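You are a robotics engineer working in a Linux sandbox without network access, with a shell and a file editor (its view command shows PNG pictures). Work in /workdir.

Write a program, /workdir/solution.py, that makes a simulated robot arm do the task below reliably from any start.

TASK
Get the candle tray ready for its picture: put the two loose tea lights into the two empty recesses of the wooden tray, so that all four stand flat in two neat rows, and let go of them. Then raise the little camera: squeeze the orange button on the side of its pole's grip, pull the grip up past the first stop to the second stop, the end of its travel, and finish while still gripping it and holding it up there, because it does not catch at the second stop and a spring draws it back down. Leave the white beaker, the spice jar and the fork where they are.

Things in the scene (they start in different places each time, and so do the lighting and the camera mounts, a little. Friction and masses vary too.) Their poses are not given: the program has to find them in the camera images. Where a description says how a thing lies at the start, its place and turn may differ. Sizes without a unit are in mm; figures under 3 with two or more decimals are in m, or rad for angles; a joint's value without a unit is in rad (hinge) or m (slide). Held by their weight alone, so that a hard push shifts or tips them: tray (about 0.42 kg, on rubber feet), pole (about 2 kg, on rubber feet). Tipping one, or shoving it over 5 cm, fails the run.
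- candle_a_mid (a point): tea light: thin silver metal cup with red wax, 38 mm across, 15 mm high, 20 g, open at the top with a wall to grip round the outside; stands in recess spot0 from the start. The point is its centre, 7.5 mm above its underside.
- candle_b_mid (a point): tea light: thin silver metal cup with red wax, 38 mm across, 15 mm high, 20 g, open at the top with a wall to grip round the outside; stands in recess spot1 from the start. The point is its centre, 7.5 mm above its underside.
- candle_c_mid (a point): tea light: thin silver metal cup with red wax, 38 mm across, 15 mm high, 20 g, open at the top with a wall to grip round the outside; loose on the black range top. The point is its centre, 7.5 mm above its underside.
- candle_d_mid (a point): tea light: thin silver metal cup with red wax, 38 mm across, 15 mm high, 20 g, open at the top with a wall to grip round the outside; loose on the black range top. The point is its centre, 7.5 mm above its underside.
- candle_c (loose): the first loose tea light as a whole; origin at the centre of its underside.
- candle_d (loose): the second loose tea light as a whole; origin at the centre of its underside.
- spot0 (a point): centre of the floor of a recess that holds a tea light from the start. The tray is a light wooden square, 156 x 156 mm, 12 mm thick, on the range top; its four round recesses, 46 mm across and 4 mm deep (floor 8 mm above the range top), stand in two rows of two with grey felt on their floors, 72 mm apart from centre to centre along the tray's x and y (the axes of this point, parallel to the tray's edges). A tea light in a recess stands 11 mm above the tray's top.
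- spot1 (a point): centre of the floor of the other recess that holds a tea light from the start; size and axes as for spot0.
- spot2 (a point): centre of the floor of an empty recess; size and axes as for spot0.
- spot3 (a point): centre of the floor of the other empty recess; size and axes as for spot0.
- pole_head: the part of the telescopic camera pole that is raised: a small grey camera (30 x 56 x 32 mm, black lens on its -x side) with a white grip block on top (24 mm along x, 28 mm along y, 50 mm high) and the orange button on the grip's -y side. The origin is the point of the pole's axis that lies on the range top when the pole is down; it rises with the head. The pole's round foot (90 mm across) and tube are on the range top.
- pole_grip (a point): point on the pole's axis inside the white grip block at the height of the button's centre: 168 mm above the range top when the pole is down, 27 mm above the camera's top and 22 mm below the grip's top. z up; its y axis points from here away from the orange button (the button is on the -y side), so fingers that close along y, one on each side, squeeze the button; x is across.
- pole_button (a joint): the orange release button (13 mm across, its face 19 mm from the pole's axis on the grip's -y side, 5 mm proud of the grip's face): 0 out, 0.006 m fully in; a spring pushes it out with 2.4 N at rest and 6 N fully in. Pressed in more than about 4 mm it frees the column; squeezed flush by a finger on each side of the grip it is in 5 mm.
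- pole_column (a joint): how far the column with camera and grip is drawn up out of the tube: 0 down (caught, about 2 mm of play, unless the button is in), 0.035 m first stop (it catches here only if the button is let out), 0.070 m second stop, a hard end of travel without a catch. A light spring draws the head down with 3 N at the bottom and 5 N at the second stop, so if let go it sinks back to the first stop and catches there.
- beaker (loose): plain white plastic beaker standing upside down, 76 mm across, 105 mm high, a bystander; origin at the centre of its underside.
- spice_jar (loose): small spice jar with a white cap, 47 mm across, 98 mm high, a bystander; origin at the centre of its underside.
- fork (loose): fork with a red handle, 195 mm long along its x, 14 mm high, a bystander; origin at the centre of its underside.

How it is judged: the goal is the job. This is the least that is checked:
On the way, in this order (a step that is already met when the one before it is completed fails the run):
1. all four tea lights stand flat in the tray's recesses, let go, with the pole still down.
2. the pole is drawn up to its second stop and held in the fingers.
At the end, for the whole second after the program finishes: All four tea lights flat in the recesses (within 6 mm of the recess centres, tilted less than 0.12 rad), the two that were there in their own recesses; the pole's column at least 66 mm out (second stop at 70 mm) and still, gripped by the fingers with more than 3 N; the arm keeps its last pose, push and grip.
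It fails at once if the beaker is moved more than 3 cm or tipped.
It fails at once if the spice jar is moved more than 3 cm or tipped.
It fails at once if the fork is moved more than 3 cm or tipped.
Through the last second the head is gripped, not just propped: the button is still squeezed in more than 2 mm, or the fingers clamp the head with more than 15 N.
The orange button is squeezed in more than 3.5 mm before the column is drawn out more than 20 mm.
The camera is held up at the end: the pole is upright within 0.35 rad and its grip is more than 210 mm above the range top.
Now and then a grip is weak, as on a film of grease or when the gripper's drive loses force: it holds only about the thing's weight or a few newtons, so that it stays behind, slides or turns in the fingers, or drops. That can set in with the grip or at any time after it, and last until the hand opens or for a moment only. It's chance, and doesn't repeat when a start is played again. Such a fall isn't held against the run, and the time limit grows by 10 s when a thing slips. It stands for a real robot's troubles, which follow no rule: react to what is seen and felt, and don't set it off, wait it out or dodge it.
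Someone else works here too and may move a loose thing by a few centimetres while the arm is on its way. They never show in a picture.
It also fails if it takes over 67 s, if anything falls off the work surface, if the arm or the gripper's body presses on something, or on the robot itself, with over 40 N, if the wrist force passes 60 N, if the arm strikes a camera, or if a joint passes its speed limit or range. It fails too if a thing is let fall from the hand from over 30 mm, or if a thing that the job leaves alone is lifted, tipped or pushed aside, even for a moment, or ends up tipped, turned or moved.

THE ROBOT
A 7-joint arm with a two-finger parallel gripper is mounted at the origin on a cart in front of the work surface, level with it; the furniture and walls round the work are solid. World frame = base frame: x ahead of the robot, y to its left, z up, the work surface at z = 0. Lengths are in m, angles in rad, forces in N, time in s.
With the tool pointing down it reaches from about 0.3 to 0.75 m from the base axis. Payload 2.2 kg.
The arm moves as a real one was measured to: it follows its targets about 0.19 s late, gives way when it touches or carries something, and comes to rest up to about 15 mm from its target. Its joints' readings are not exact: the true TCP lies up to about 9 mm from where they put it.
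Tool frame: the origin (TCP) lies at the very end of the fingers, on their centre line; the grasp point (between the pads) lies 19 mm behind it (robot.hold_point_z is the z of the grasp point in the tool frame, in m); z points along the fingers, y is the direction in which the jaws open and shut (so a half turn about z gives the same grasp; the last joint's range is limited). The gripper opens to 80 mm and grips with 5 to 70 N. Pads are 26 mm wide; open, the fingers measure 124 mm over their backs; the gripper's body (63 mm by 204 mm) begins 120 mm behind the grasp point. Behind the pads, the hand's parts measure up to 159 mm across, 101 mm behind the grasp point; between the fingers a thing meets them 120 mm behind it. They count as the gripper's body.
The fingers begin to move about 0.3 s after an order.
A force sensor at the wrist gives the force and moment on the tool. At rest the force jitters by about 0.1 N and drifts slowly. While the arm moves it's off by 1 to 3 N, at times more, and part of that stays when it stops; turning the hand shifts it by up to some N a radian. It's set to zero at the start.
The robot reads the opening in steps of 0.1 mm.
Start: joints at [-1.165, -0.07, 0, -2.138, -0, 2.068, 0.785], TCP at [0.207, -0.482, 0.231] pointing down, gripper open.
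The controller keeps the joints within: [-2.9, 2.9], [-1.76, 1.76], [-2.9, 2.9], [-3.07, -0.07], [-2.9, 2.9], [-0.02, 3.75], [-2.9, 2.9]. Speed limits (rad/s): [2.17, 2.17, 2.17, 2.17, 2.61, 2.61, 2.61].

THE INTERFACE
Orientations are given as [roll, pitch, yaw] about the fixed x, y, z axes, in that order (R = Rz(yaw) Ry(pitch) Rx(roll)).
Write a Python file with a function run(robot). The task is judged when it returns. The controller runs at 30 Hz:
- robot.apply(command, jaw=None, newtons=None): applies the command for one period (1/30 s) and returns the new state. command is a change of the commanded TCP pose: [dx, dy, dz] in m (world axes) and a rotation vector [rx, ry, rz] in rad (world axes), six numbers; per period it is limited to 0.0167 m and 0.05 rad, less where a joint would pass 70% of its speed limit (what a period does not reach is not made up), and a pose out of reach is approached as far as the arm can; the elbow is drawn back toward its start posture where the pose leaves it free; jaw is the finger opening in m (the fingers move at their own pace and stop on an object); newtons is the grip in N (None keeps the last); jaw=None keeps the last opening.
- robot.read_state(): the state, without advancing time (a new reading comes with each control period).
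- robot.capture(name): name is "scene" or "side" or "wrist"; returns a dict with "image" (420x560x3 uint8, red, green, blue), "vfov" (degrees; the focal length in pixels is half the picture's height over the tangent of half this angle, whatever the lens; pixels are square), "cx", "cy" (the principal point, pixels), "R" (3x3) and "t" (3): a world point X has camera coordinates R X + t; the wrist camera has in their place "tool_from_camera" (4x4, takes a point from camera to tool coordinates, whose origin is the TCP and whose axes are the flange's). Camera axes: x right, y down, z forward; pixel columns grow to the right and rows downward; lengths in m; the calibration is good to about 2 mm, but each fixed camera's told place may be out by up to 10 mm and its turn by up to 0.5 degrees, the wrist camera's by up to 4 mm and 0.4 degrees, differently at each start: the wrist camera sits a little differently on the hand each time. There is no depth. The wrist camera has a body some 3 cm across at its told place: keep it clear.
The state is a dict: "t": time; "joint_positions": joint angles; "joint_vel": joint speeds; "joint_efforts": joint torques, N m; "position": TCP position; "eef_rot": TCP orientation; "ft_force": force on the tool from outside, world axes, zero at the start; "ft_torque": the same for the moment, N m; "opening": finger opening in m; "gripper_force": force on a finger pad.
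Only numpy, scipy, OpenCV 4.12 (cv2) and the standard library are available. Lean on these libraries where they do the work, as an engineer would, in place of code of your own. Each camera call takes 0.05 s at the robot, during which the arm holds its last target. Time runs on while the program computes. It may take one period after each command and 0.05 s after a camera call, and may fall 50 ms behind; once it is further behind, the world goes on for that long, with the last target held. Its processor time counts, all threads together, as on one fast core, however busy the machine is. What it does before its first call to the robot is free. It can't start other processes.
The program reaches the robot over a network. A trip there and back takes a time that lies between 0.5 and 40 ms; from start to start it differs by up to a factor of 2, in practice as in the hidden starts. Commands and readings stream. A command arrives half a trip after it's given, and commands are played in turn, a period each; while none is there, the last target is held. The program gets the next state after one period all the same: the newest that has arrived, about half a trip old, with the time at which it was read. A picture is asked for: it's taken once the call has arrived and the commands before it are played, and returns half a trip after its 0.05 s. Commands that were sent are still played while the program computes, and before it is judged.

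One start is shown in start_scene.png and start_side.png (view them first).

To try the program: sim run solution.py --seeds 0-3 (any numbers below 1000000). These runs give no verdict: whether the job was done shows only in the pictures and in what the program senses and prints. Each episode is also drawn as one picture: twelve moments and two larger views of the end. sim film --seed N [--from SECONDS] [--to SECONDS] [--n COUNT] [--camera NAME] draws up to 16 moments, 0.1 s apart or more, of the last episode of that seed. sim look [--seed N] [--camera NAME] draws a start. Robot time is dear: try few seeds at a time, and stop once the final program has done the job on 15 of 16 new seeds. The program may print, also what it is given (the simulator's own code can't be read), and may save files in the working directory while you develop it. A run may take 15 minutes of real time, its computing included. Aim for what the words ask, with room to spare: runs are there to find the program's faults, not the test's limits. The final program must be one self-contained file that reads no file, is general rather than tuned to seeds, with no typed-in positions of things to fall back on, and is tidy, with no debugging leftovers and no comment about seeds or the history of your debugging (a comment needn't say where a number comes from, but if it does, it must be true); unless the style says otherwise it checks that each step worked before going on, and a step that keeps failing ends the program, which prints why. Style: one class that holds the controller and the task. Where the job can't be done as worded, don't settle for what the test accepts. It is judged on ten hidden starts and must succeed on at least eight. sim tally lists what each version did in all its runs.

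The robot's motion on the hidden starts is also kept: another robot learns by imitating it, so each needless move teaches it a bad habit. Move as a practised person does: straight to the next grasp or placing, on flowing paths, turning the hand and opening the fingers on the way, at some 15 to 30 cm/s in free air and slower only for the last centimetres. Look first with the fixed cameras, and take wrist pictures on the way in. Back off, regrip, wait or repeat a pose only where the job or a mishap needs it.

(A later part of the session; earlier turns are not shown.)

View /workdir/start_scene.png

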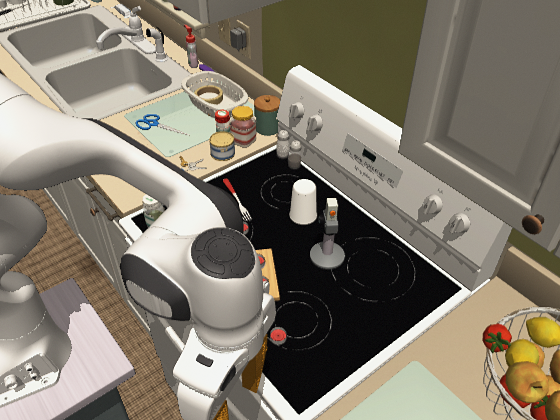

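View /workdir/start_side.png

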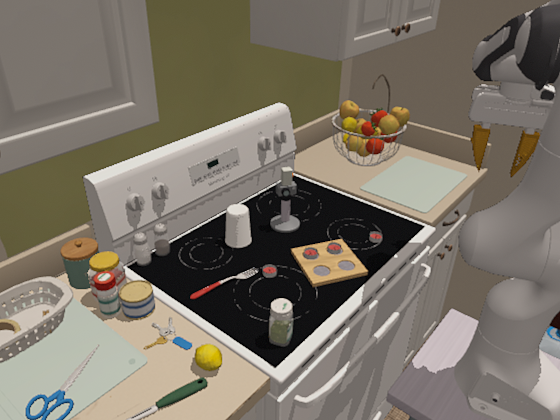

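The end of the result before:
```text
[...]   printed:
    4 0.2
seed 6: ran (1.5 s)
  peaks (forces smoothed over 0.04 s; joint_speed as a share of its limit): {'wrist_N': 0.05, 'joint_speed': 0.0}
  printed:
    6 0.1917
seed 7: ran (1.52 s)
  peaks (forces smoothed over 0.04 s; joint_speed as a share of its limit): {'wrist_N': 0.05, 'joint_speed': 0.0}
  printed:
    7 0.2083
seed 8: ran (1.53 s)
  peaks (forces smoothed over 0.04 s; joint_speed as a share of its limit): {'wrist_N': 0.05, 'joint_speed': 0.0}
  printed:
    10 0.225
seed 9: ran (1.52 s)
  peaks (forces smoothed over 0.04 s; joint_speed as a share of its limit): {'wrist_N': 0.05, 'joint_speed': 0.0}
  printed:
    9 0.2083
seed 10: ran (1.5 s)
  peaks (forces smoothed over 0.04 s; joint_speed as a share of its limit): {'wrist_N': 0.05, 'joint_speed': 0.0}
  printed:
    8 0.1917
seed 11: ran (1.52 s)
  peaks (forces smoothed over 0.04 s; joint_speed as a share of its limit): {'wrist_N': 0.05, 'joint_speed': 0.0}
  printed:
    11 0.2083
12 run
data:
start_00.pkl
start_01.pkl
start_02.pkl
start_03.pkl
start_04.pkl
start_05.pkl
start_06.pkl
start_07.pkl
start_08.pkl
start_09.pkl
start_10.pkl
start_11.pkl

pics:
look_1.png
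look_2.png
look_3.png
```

```bash
cd /workdir; cat > dev/view0.py <<'E'
import pickle,glob,cv2,numpy as np
D=[pickle.load(open(f,'rb')) for f in sorted(glob.glob('data/start_*.pkl'))]
for n,(x0,x1,y0,y1) in (('side',(110,450,140,380)),('scene',(130,470,140,380))):
    T=[cv2.resize(d[n]['image'][y0:y1,x0:x1,::-1],None,fx=1.8,fy=1.8,interpolation=cv2.INTER_CUBIC) for d in D]
    cv2.imwrite(f'pics/all_{n}.png',np.vstack([np.hstack(T[i:i+3]) for i in range(0,12,3)]))
for d in D:
    print([np.round(-d[n]['R'].T@d[n]['t'],3) for n in ('scene','side')], np.round(d['wrist']['tool_from_camera'][:3,3],4))
E
python3 dev/view0.py
```

View /workdir/pics/all_side.png

View /workdir/pics/all_scene.png

```text
[array([ 0.005, -0.834,  1.05 ]), array([-0.088,  0.815,  0.811])] [ 0.0718  0.0138 -0.1854]
[array([-0.013, -0.854,  1.051]), array([-0.105,  0.811,  0.787])] [ 0.0718  0.0138 -0.1855]
[array([-0.019, -0.851,  1.055]), array([-0.081,  0.813,  0.806])] [ 0.0718  0.0138 -0.1854]
[array([-0.008, -0.838,  1.06 ]), array([-0.106,  0.812,  0.804])] [ 0.0718  0.0138 -0.1854]
[array([-0.004, -0.824,  1.05 ]), array([-0.079,  0.805,  0.799])] [ 0.0718  0.0138 -0.1854]
[array([-0.002, -0.829,  1.075]), array([-0.099,  0.815,  0.811])] [ 0.0718  0.0138 -0.1854]
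[array([ 0.006, -0.822,  1.076]), array([-0.104,  0.81 ,  0.814])] [ 0.0718  0.0138 -0.1854]
[array([-0.028, -0.844,  1.045]), array([-0.105,  0.794,  0.784])] [ 0.0718  0.0138 -0.1854]
[array([-0.026, -0.829,  1.049]), array([-0.091,  0.835,  0.789])] [ 0.0718  0.0138 -0.1854]
[array([-0.019, -0.819,  1.049]), array([-0.087,  0.792,  0.793])] [ 0.0718  0.0138 -0.1854]
[array([-0.025, -0.832,  1.068]), array([-0.078,  0.817,  0.807])] [ 0.0718  0.0138 -0.1854]
[array([-0.026, -0.829,  1.069]), array([-0.099,  0.808,  0.796])] [ 0.0718  0.0138 -0.1854]
```

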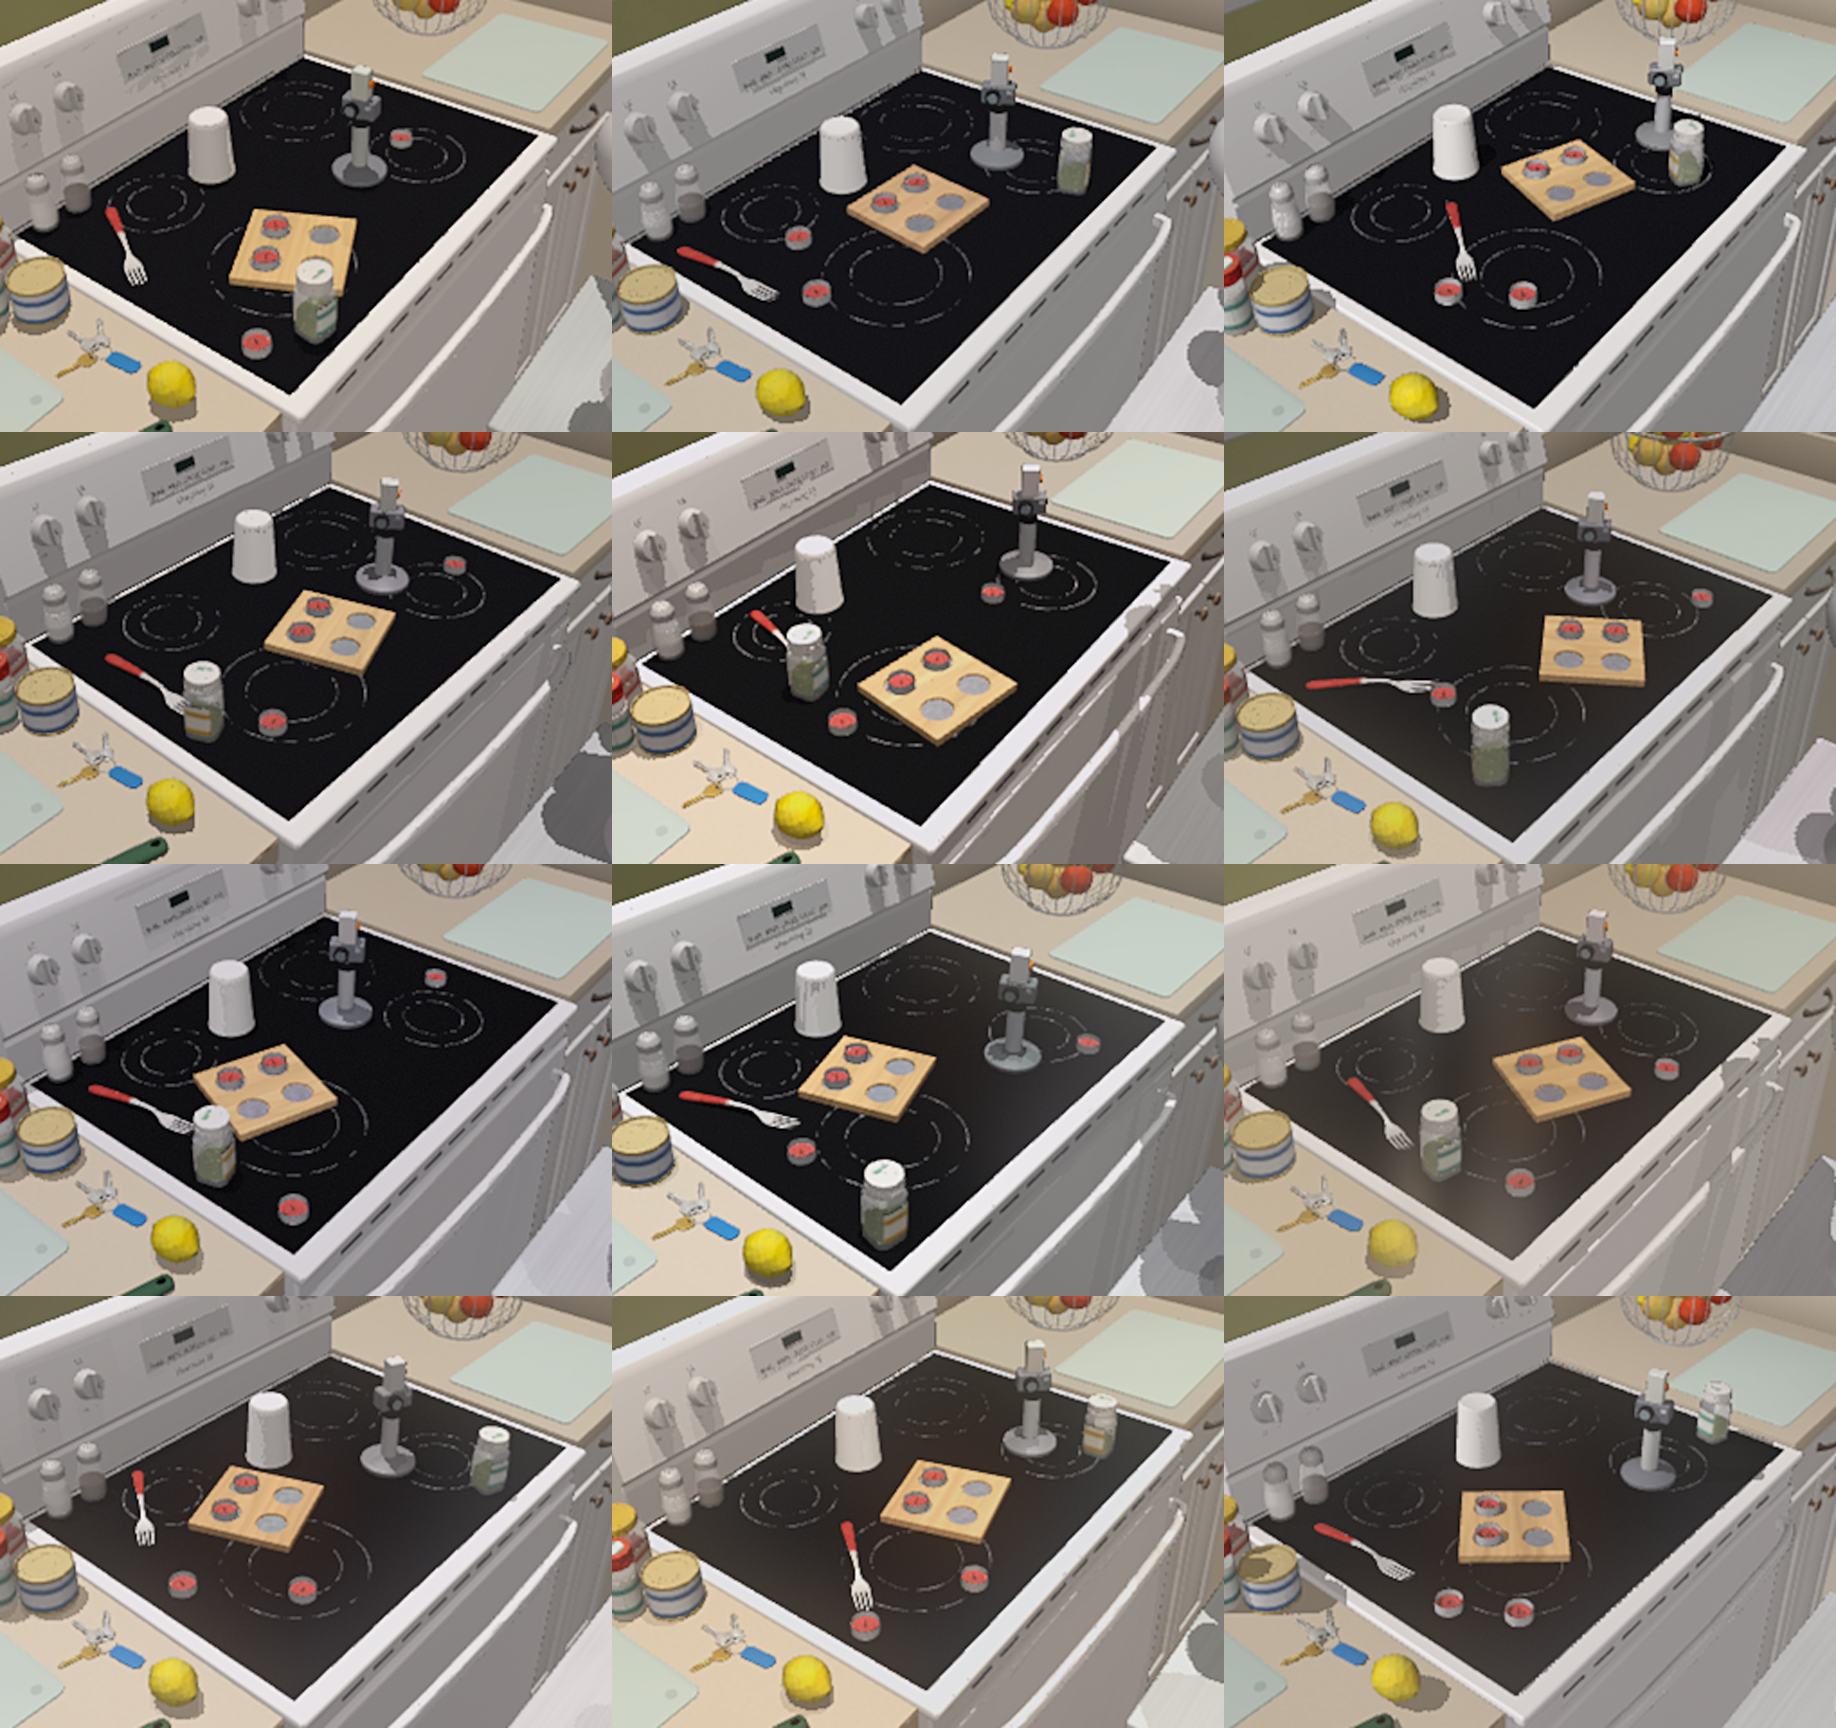

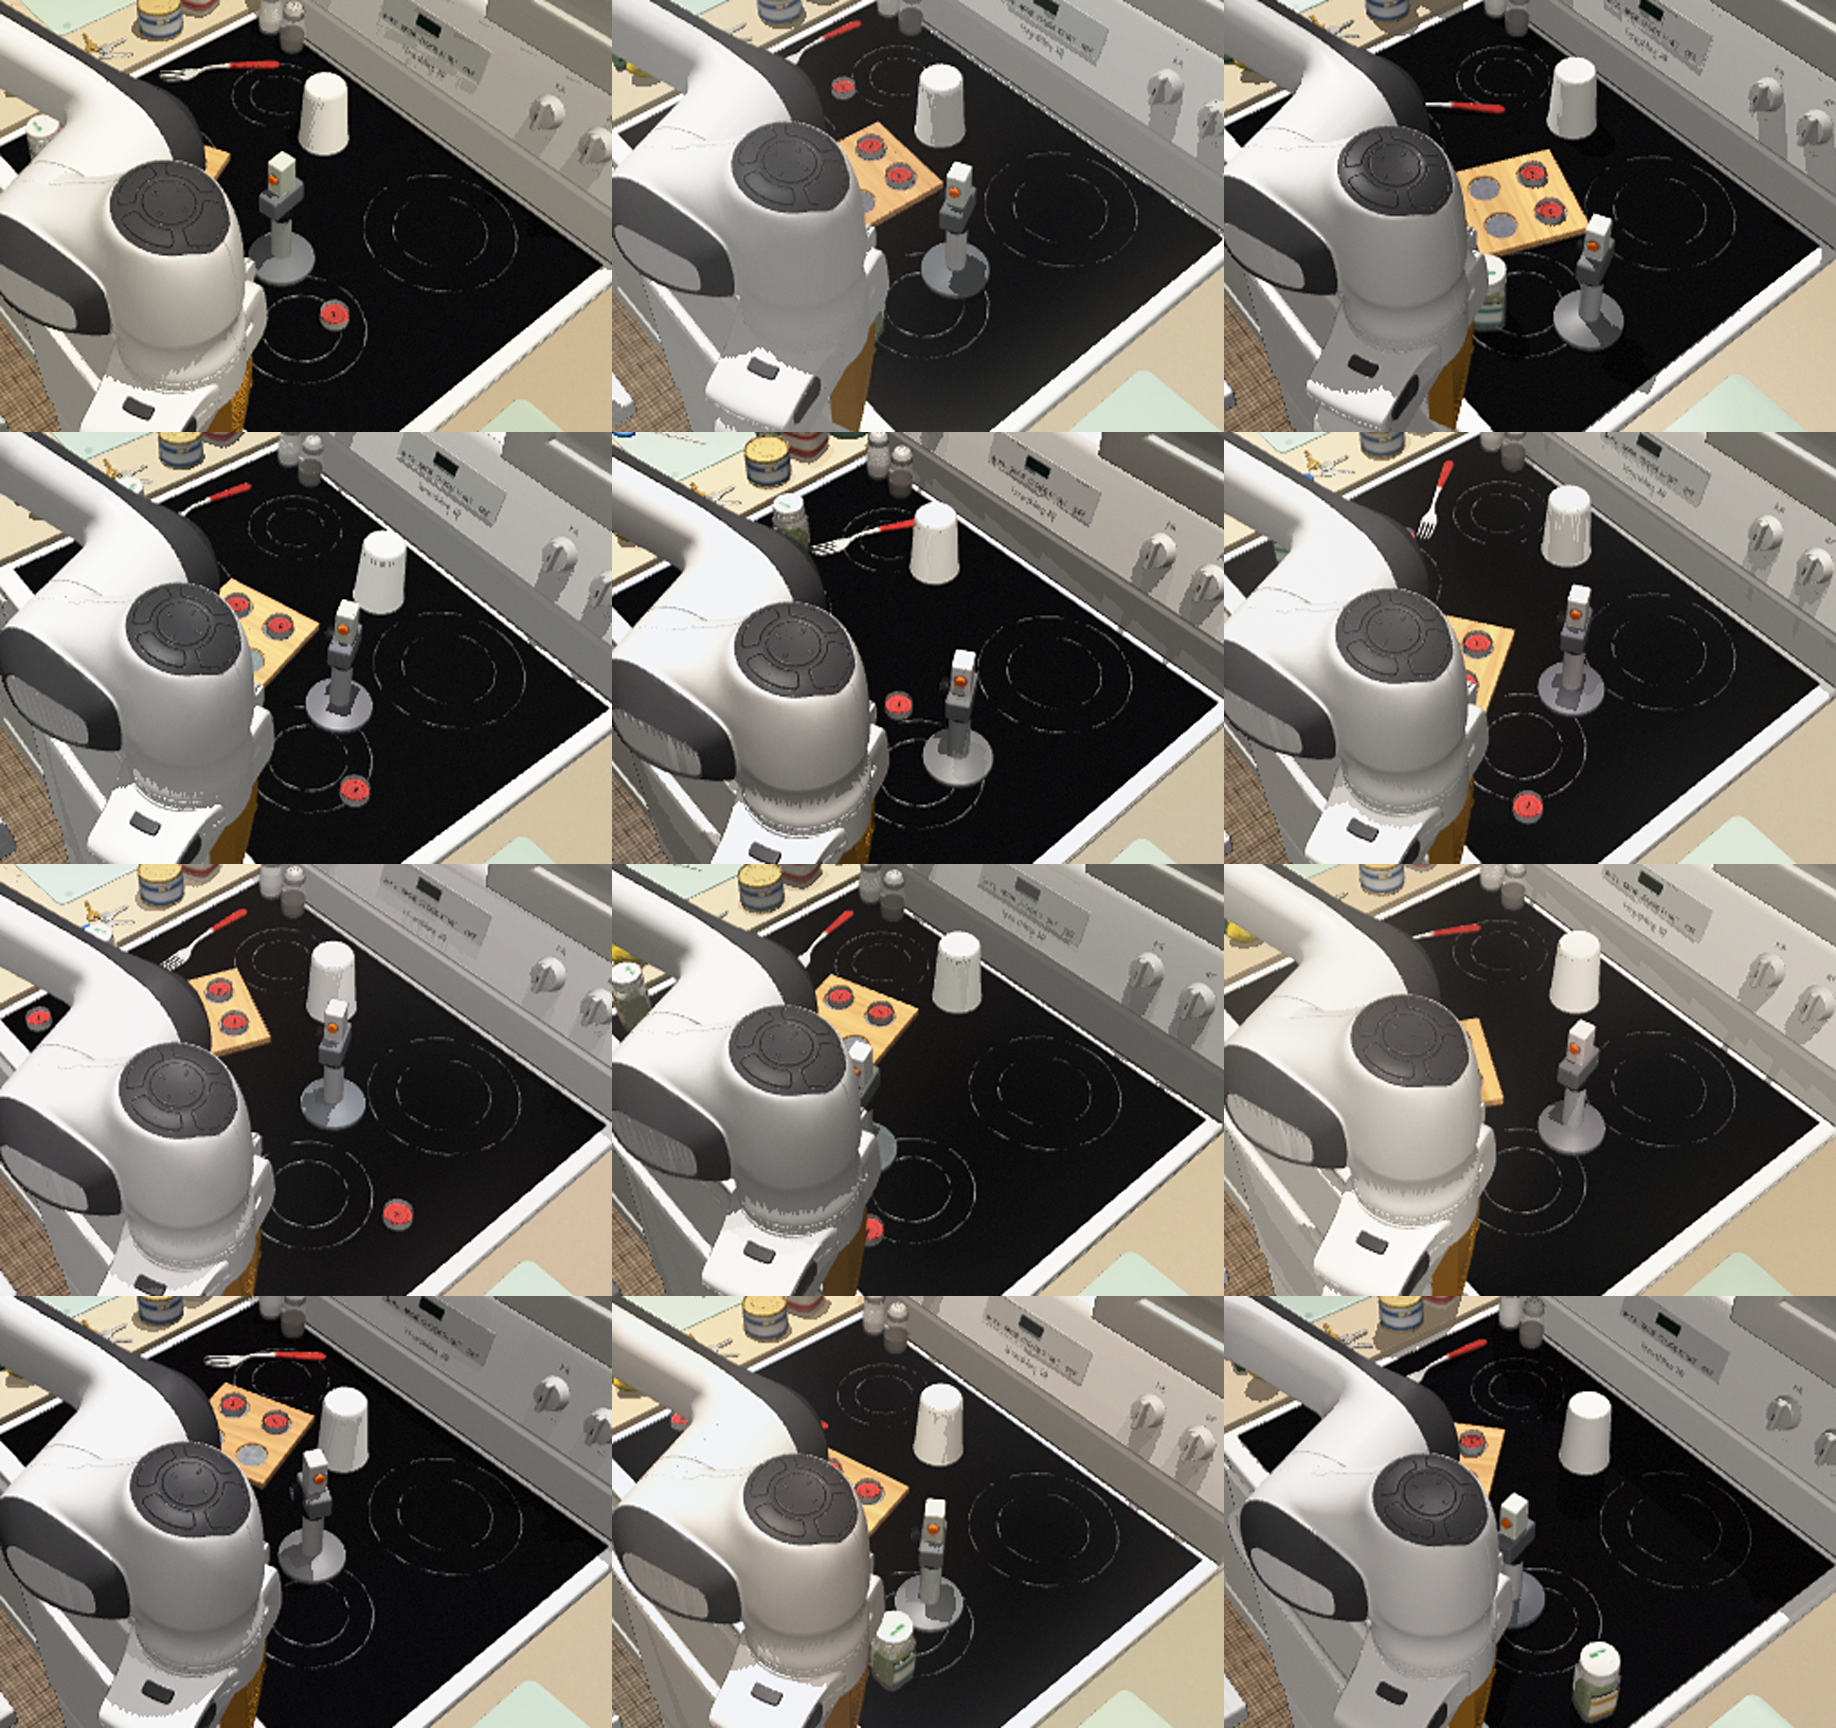

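```bash
cd /workdir; cat > dev/view1.py <<'E'
import pickle,glob,cv2,numpy as np
D=[pickle.load(open(f,'rb')) for f in sorted(glob.glob('data/start_*.pkl'))]
def K(c):
    f=210/np.tan(np.radians(c['vfov'])/2); return np.array([[f,0,c['cx']],[0,f,c['cy']],[0,0,1]])
def ortho(c,z,res=0.002):
    # col -> -y, row -> -x
    A=np.array([[0,-res,0.95],[-res,0,0.5],[0,0,z]]); 
    H=K(c)@(c['R']@A+np.outer(c['t'],[0,0,1]))
    im=cv2.warpPerspective(c['image'][...,::-1],H,(500,375),flags=cv2.INTER_LINEAR|cv2.WARP_INVERSE_MAP)
    for x in np.arange(.2,.95,.1): cv2.line(im,(0,int((.95-x)/res+.5)),(8,int((.95-x)/res+.5)),(0,255,0)); cv2.putText(im,'%.1f'%x,(10,int((.95-x)/res+4)),0,.35,(0,255,0))
    for y in np.arange(-.4,.5,.1): cv2.putText(im,'|%.1f'%y,(int((.5-y)/res),370),0,.35,(0,255,0))
    return im
T=[ortho(d['side'],0) for d in D]
cv2.imwrite('pics/ortho.png',np.vstack([np.hstack(T[i:i+3]) for i in range(0,12,3)]))
T=[cv2.resize(d['wrist']['image'][215:305,160:350,::-1],None,fx=3,fy=3,interpolation=cv2.INTER_NEAREST) for d in D]
cv2.imwrite('pics/tips.png',np.vstack([np.hstack(T[i:i+3]) for i in range(0,12,3)]))
E
python3 dev/view1.py
```

View /workdir/pics/ortho.png

View /workdir/pics/tips.png

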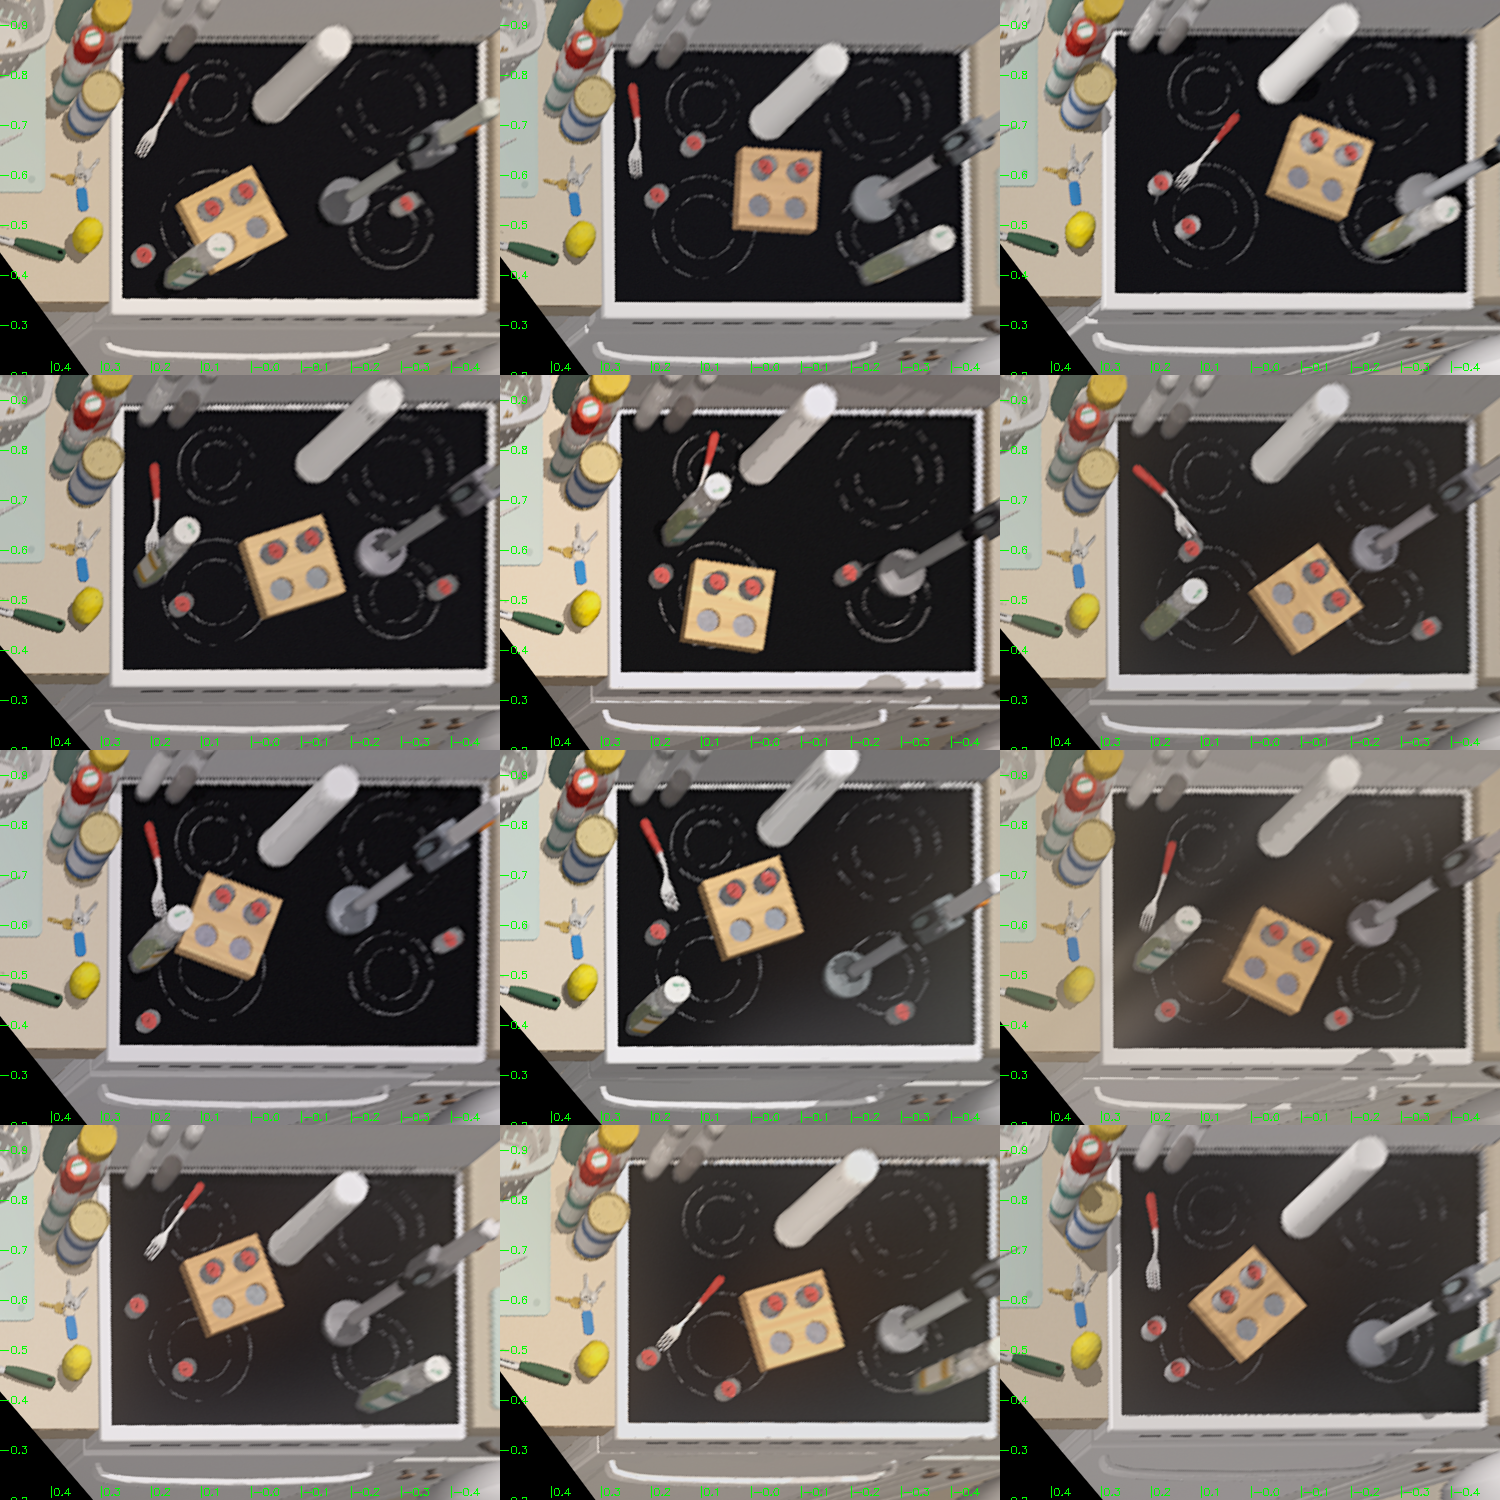

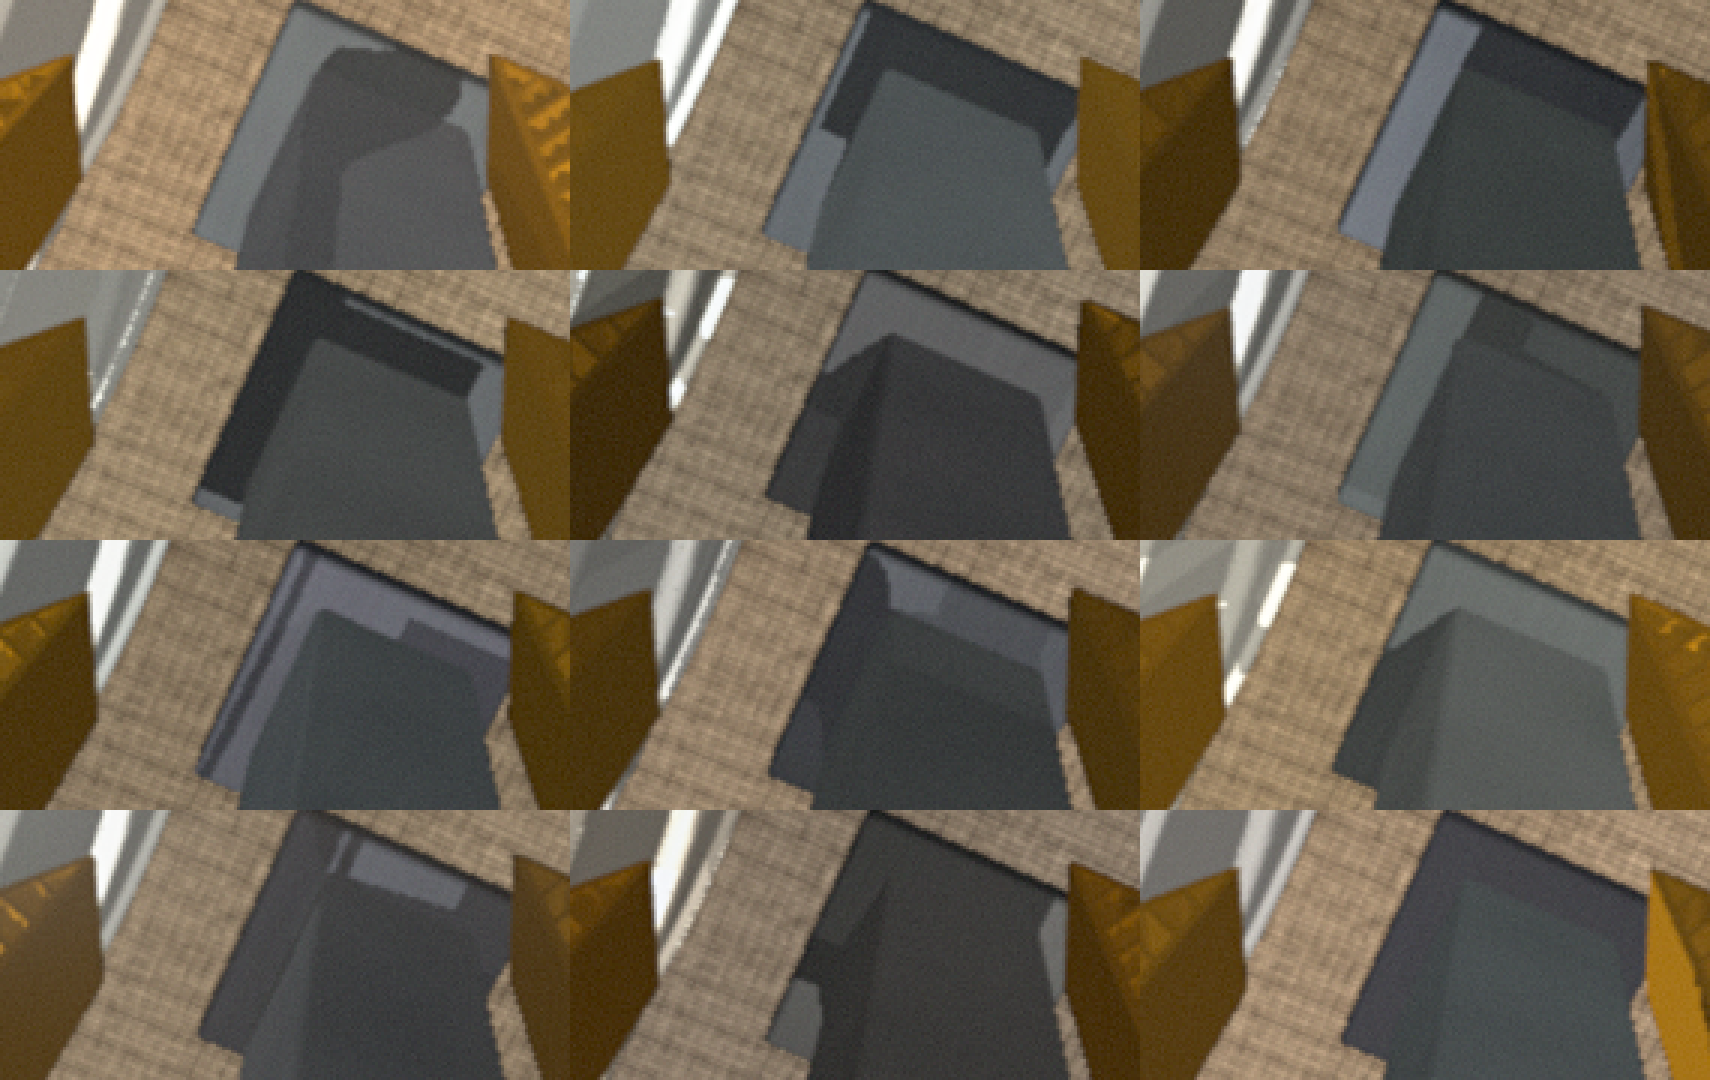

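```bash
cd /workdir; cat > dev/probe1.py <<'E'
import numpy as np, pickle
def run(robot):
    log=[];pics=[]
    s=robot.read_state()
    cur=np.r_[s['position'],s['eef_rot'][2]]
    def snap(tag,name='wrist'):
        t0=robot.read_state()['t']; c=robot.capture(name); s=robot.read_state()
        pics.append(dict(tag=tag,c=c,t0=t0,s=s,n=len(log)))
    def step(p,jaw=None):
        nonlocal cur
        d=p-cur; cur=p.copy()
        s=robot.apply([*d[:3],0,0,d[3]],jaw=jaw); log.append((cur.copy(),jaw,s))
    def go(p,T,wait=15,every=0,jaw=None,tag=''):
        a=cur.copy();p=np.array(p,float);n=int(T*30)
        for i in range(1,n+1):
            u=i/n; step(a+(p-a)*(3*u*u-2*u**3),jaw)
            if every and i%every==0: snap(tag+'mv')
        for i in range(wait): step(p,jaw)
        if wait: snap(tag)
    h=np.pi/2
    go([.54,-.31,.22,-h],1.8,25,tag='c_hi')
    go([.54,-.31,.10,-h],1.0,20,every=6,tag='c_mid')
    go([.54,-.31,.045,-h],.7,20,jaw=.055,tag='c_lo'); snap('side','side'); snap('scene','scene')
    go([.55,-.31,.045,-h],.4,20,tag='c_x')
    go([.55,-.315,.045,-h],.4,20,tag='c_y')
    go([.55,-.31,.26,-h],1.2,0,jaw=.08)
    go([.55,-.185,.26,-h],.9,20,every=5,tag='p_hi')
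    go([.55,-.185,.215,-h],.6,20,tag='p_lo');snap('side','side'); snap('scene','scene')
    go([.55,-.185,.25,-h],.4,0)
    go([.50,.02,.22,0],1.6,20,tag='t_hi')
    go([.50,.02,.12,0],.8,20,jaw=.038,tag='t_mid')
    go([.50,-.01,.07,0],.8,20,tag='t_lo');snap('side','side'); snap('scene','scene')
    pickle.dump((log,pics),open('/workdir/data/probe1.pkl','wb'))
E
sim run dev/probe1.py --seeds 1
cat > dev/view2.py <<'E'
import pickle,cv2,numpy as np
np.set_printoptions(precision=4,suppress=True,linewidth=200)
log,pics=pickle.load(open('data/probe1.pkl','rb'))
P=[p for p in pics if not p['tag'].endswith('mv')]
for p in pics: print(p['tag'],round(p['t0'],3),round(p['s']['t'],3),log[min(p['n'],len(log)-1)][2]['t'],p['s']['position'],(p['s']['position']-log[p['n']-1][0][:3])*1000,p['s']['eef_rot'],p['s']['ft_force'],p['s']['opening'])
T=[p['c']['image'][...,::-1] for p in P if p['tag'] not in('c_x',)]
T+= [T[0]*0]*(-len(T)%3)
cv2.imwrite('pics/p1.png',np.vstack([np.hstack(T[i:i+3]) for i in range(0,len(T),3)]))
E
python3 dev/view2.py
```

View /workdir/pics/p1.png

```text
seed 1: ran (20.51 s)
  peaks (forces smoothed over 0.04 s; joint_speed as a share of its limit): {'wrist_N': 1.39, 'joint_speed': 0.43}
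seed 1 drawn, picture: /workdir/pics/film_13_1.png
1 run
c_hi 2.625 2.692 2.725 [ 0.5393 -0.3086  0.2162] [-0.6649  1.3956 -3.8169] [-3.1317  0.0016 -1.5648] [-0.1881  0.2755 -0.1818] 0.080481
c_midmv 2.892 2.958 2.9917 [ 0.5389 -0.3091  0.2151] [-1.0956  0.9231  7.6136] [-3.1345  0.0001 -1.5653] [-0.9198  0.0487  0.6416] 0.080481
c_midmv 3.158 3.233 3.2667 [ 0.5369 -0.308   0.1992] [-3.124   1.9676 21.4744] [ 3.1332  0.0097 -1.5657] [0.4619 0.3253 0.1489] 0.080481
c_midmv 3.433 3.5 3.5333 [ 0.5373 -0.3076  0.1657] [-2.6903  2.3764 23.45  ] [ 3.1305  0.0151 -1.5659] [-0.5673  0.2125  0.2562] 0.080481
c_midmv 3.7 3.767 3.8 [ 0.5372 -0.3068  0.1302] [-2.7699  3.172  17.6996] [ 3.1305  0.0189 -1.5664] [ 0.1673  0.468  -0.2094] 0.080481
c_midmv 3.967 4.033 4.0667 [ 0.537  -0.3063  0.1049] [-3.0415  3.6855  4.9184] [ 3.1295  0.0212 -1.5669] [-0.218   0.4072 -0.615 ] 0.080481
c_mid 4.7 4.767 4.8 [ 0.5367 -0.3076  0.0985] [-3.3259  2.3586 -1.511 ] [ 3.1258  0.0148 -1.5665] [-0.1169  0.4317 -0.1066] 0.080481
c_lo 6.133 6.208 6.375 [ 0.5354 -0.3082  0.0423] [-4.6029  1.8445 -2.7481] [ 3.123   0.0098 -1.5661] [-0.1883  0.0705  0.2898] 0.055043999999999996
side 6.208 6.275 6.375 [ 0.5354 -0.3082  0.0422] [-4.6476  1.7634 -2.7605] [ 3.1228  0.0094 -1.566 ] [-0.3129  0.0328  0.3973] 0.055043999999999996
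scene 6.275 6.342 6.375 [ 0.5353 -0.3083  0.0422] [-4.6659  1.7303 -2.7695] [ 3.1226  0.0091 -1.5659] [-0.4969  0.2875  0.1127] 0.055043999999999996
c_x 7.408 7.475 7.5083 [ 0.5426 -0.3086  0.0448] [-7.4457  1.4151 -0.1513] [ 3.1281 -0.0002 -1.5582] [-0.1512  0.0073  0.2916] 0.055043999999999996
c_y 8.542 8.617 8.65 [ 0.5433 -0.3137  0.0447] [-6.7022  1.3363 -0.3027] [ 3.1298 -0.0031 -1.5669] [-0.2568  0.1053  0.1898] 0.055043999999999996
p_himv 9.983 10.05 10.0833 [ 0.5509 -0.3131  0.2567] [  0.8725 -14.3361  -3.3366] [-3.1405 -0.017  -1.5695] [-0.0859 -0.0693  0.8032] 0.080064
p_himv 10.217 10.283 10.3167 [ 0.5546 -0.3009  0.2551] [  4.6332 -29.6504  -4.8824] [ 3.1385 -0.013  -1.5601] [ 0.919  -1.8567  0.3808] 0.080064
p_himv 10.45 10.517 10.55 [ 0.5561 -0.271   0.2538] [  6.1252 -33.8735  -6.192 ] [ 3.1289 -0.0077 -1.5584] [ 0.4258 -2.305  -0.5288] 0.080064
p_himv 10.683 10.75 10.7833 [ 0.5546 -0.234   0.2557] [  4.6438 -28.1188  -4.2724] [ 3.1215 -0.0036 -1.5573] [-0.0426  0.0834 -0.636 ] 0.080064
p_himv 10.917 10.992 11.025 [ 0.5515 -0.2029  0.2569] [  1.4922 -15.9442  -3.1173] [ 3.1147 -0.002  -1.5569] [ 0.1977 -0.4732  0.3572] 0.080064
p_hi 11.725 11.792 11.825 [ 0.5489 -0.1892  0.2563] [-1.1295 -4.2059 -3.6733] [ 3.1134 -0.0031 -1.5572] [ 0.0748 -0.302  -0.1061] 0.080064
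p_lo 13.058 13.125 13.2917 [ 0.545  -0.1876  0.2129] [-4.968  -2.605  -2.1336] [ 3.1165 -0.0042 -1.5566] [0.0408 0.3523 0.4125] 0.080064
side 13.125 13.192 13.2917 [ 0.545  -0.1876  0.2129] [-4.9726 -2.6244 -2.1338] [ 3.1164 -0.0043 -1.5566] [-0.1965  0.1291 -0.0088] 0.080064
scene 13.192 13.258 13.2917 [ 0.545  -0.1876  0.2129] [-4.9739 -2.6286 -2.1356] [ 3.1164 -0.0043 -1.5566] [-0.23    0.2138  0.1837] 0.080064
t_hi 15.925 16.0 16.0333 [0.5004 0.0161 0.2169] [ 0.3859 -3.8575 -3.0992] [ 3.1263  0.0244 -0.0112] [ 0.1138  0.1491 -0.1833] 0.080064
t_mid 17.467 17.533 17.5667 [0.4962 0.0192 0.1171] [-3.8217 -0.8401 -2.9264] [-3.1414  0.0208 -0.0083] [0.3719 0.4913 0.0406] 0.037946999999999995
t_lo 19.0 19.067 19.0 [ 0.4962 -0.0075  0.0691] [-3.7874  2.4733 -0.8501] [-3.1391  0.0188 -0.0141] [0.3959 0.451  0.1627] 0.037946999999999995
side 19.067 19.133 19.0 [ 0.4962 -0.0075  0.0692] [-3.7862  2.4716 -0.8494] [-3.1391  0.0188 -0.0141] [0.5187 0.5481 0.1208] 0.037946999999999995
scene 19.133 19.2 19.0 [ 0.4962 -0.0075  0.0691] [-3.7872  2.4727 -0.8501] [-3.1391  0.0188 -0.014 ] [0.3054 0.4409 0.0967] 0.037946999999999995
```

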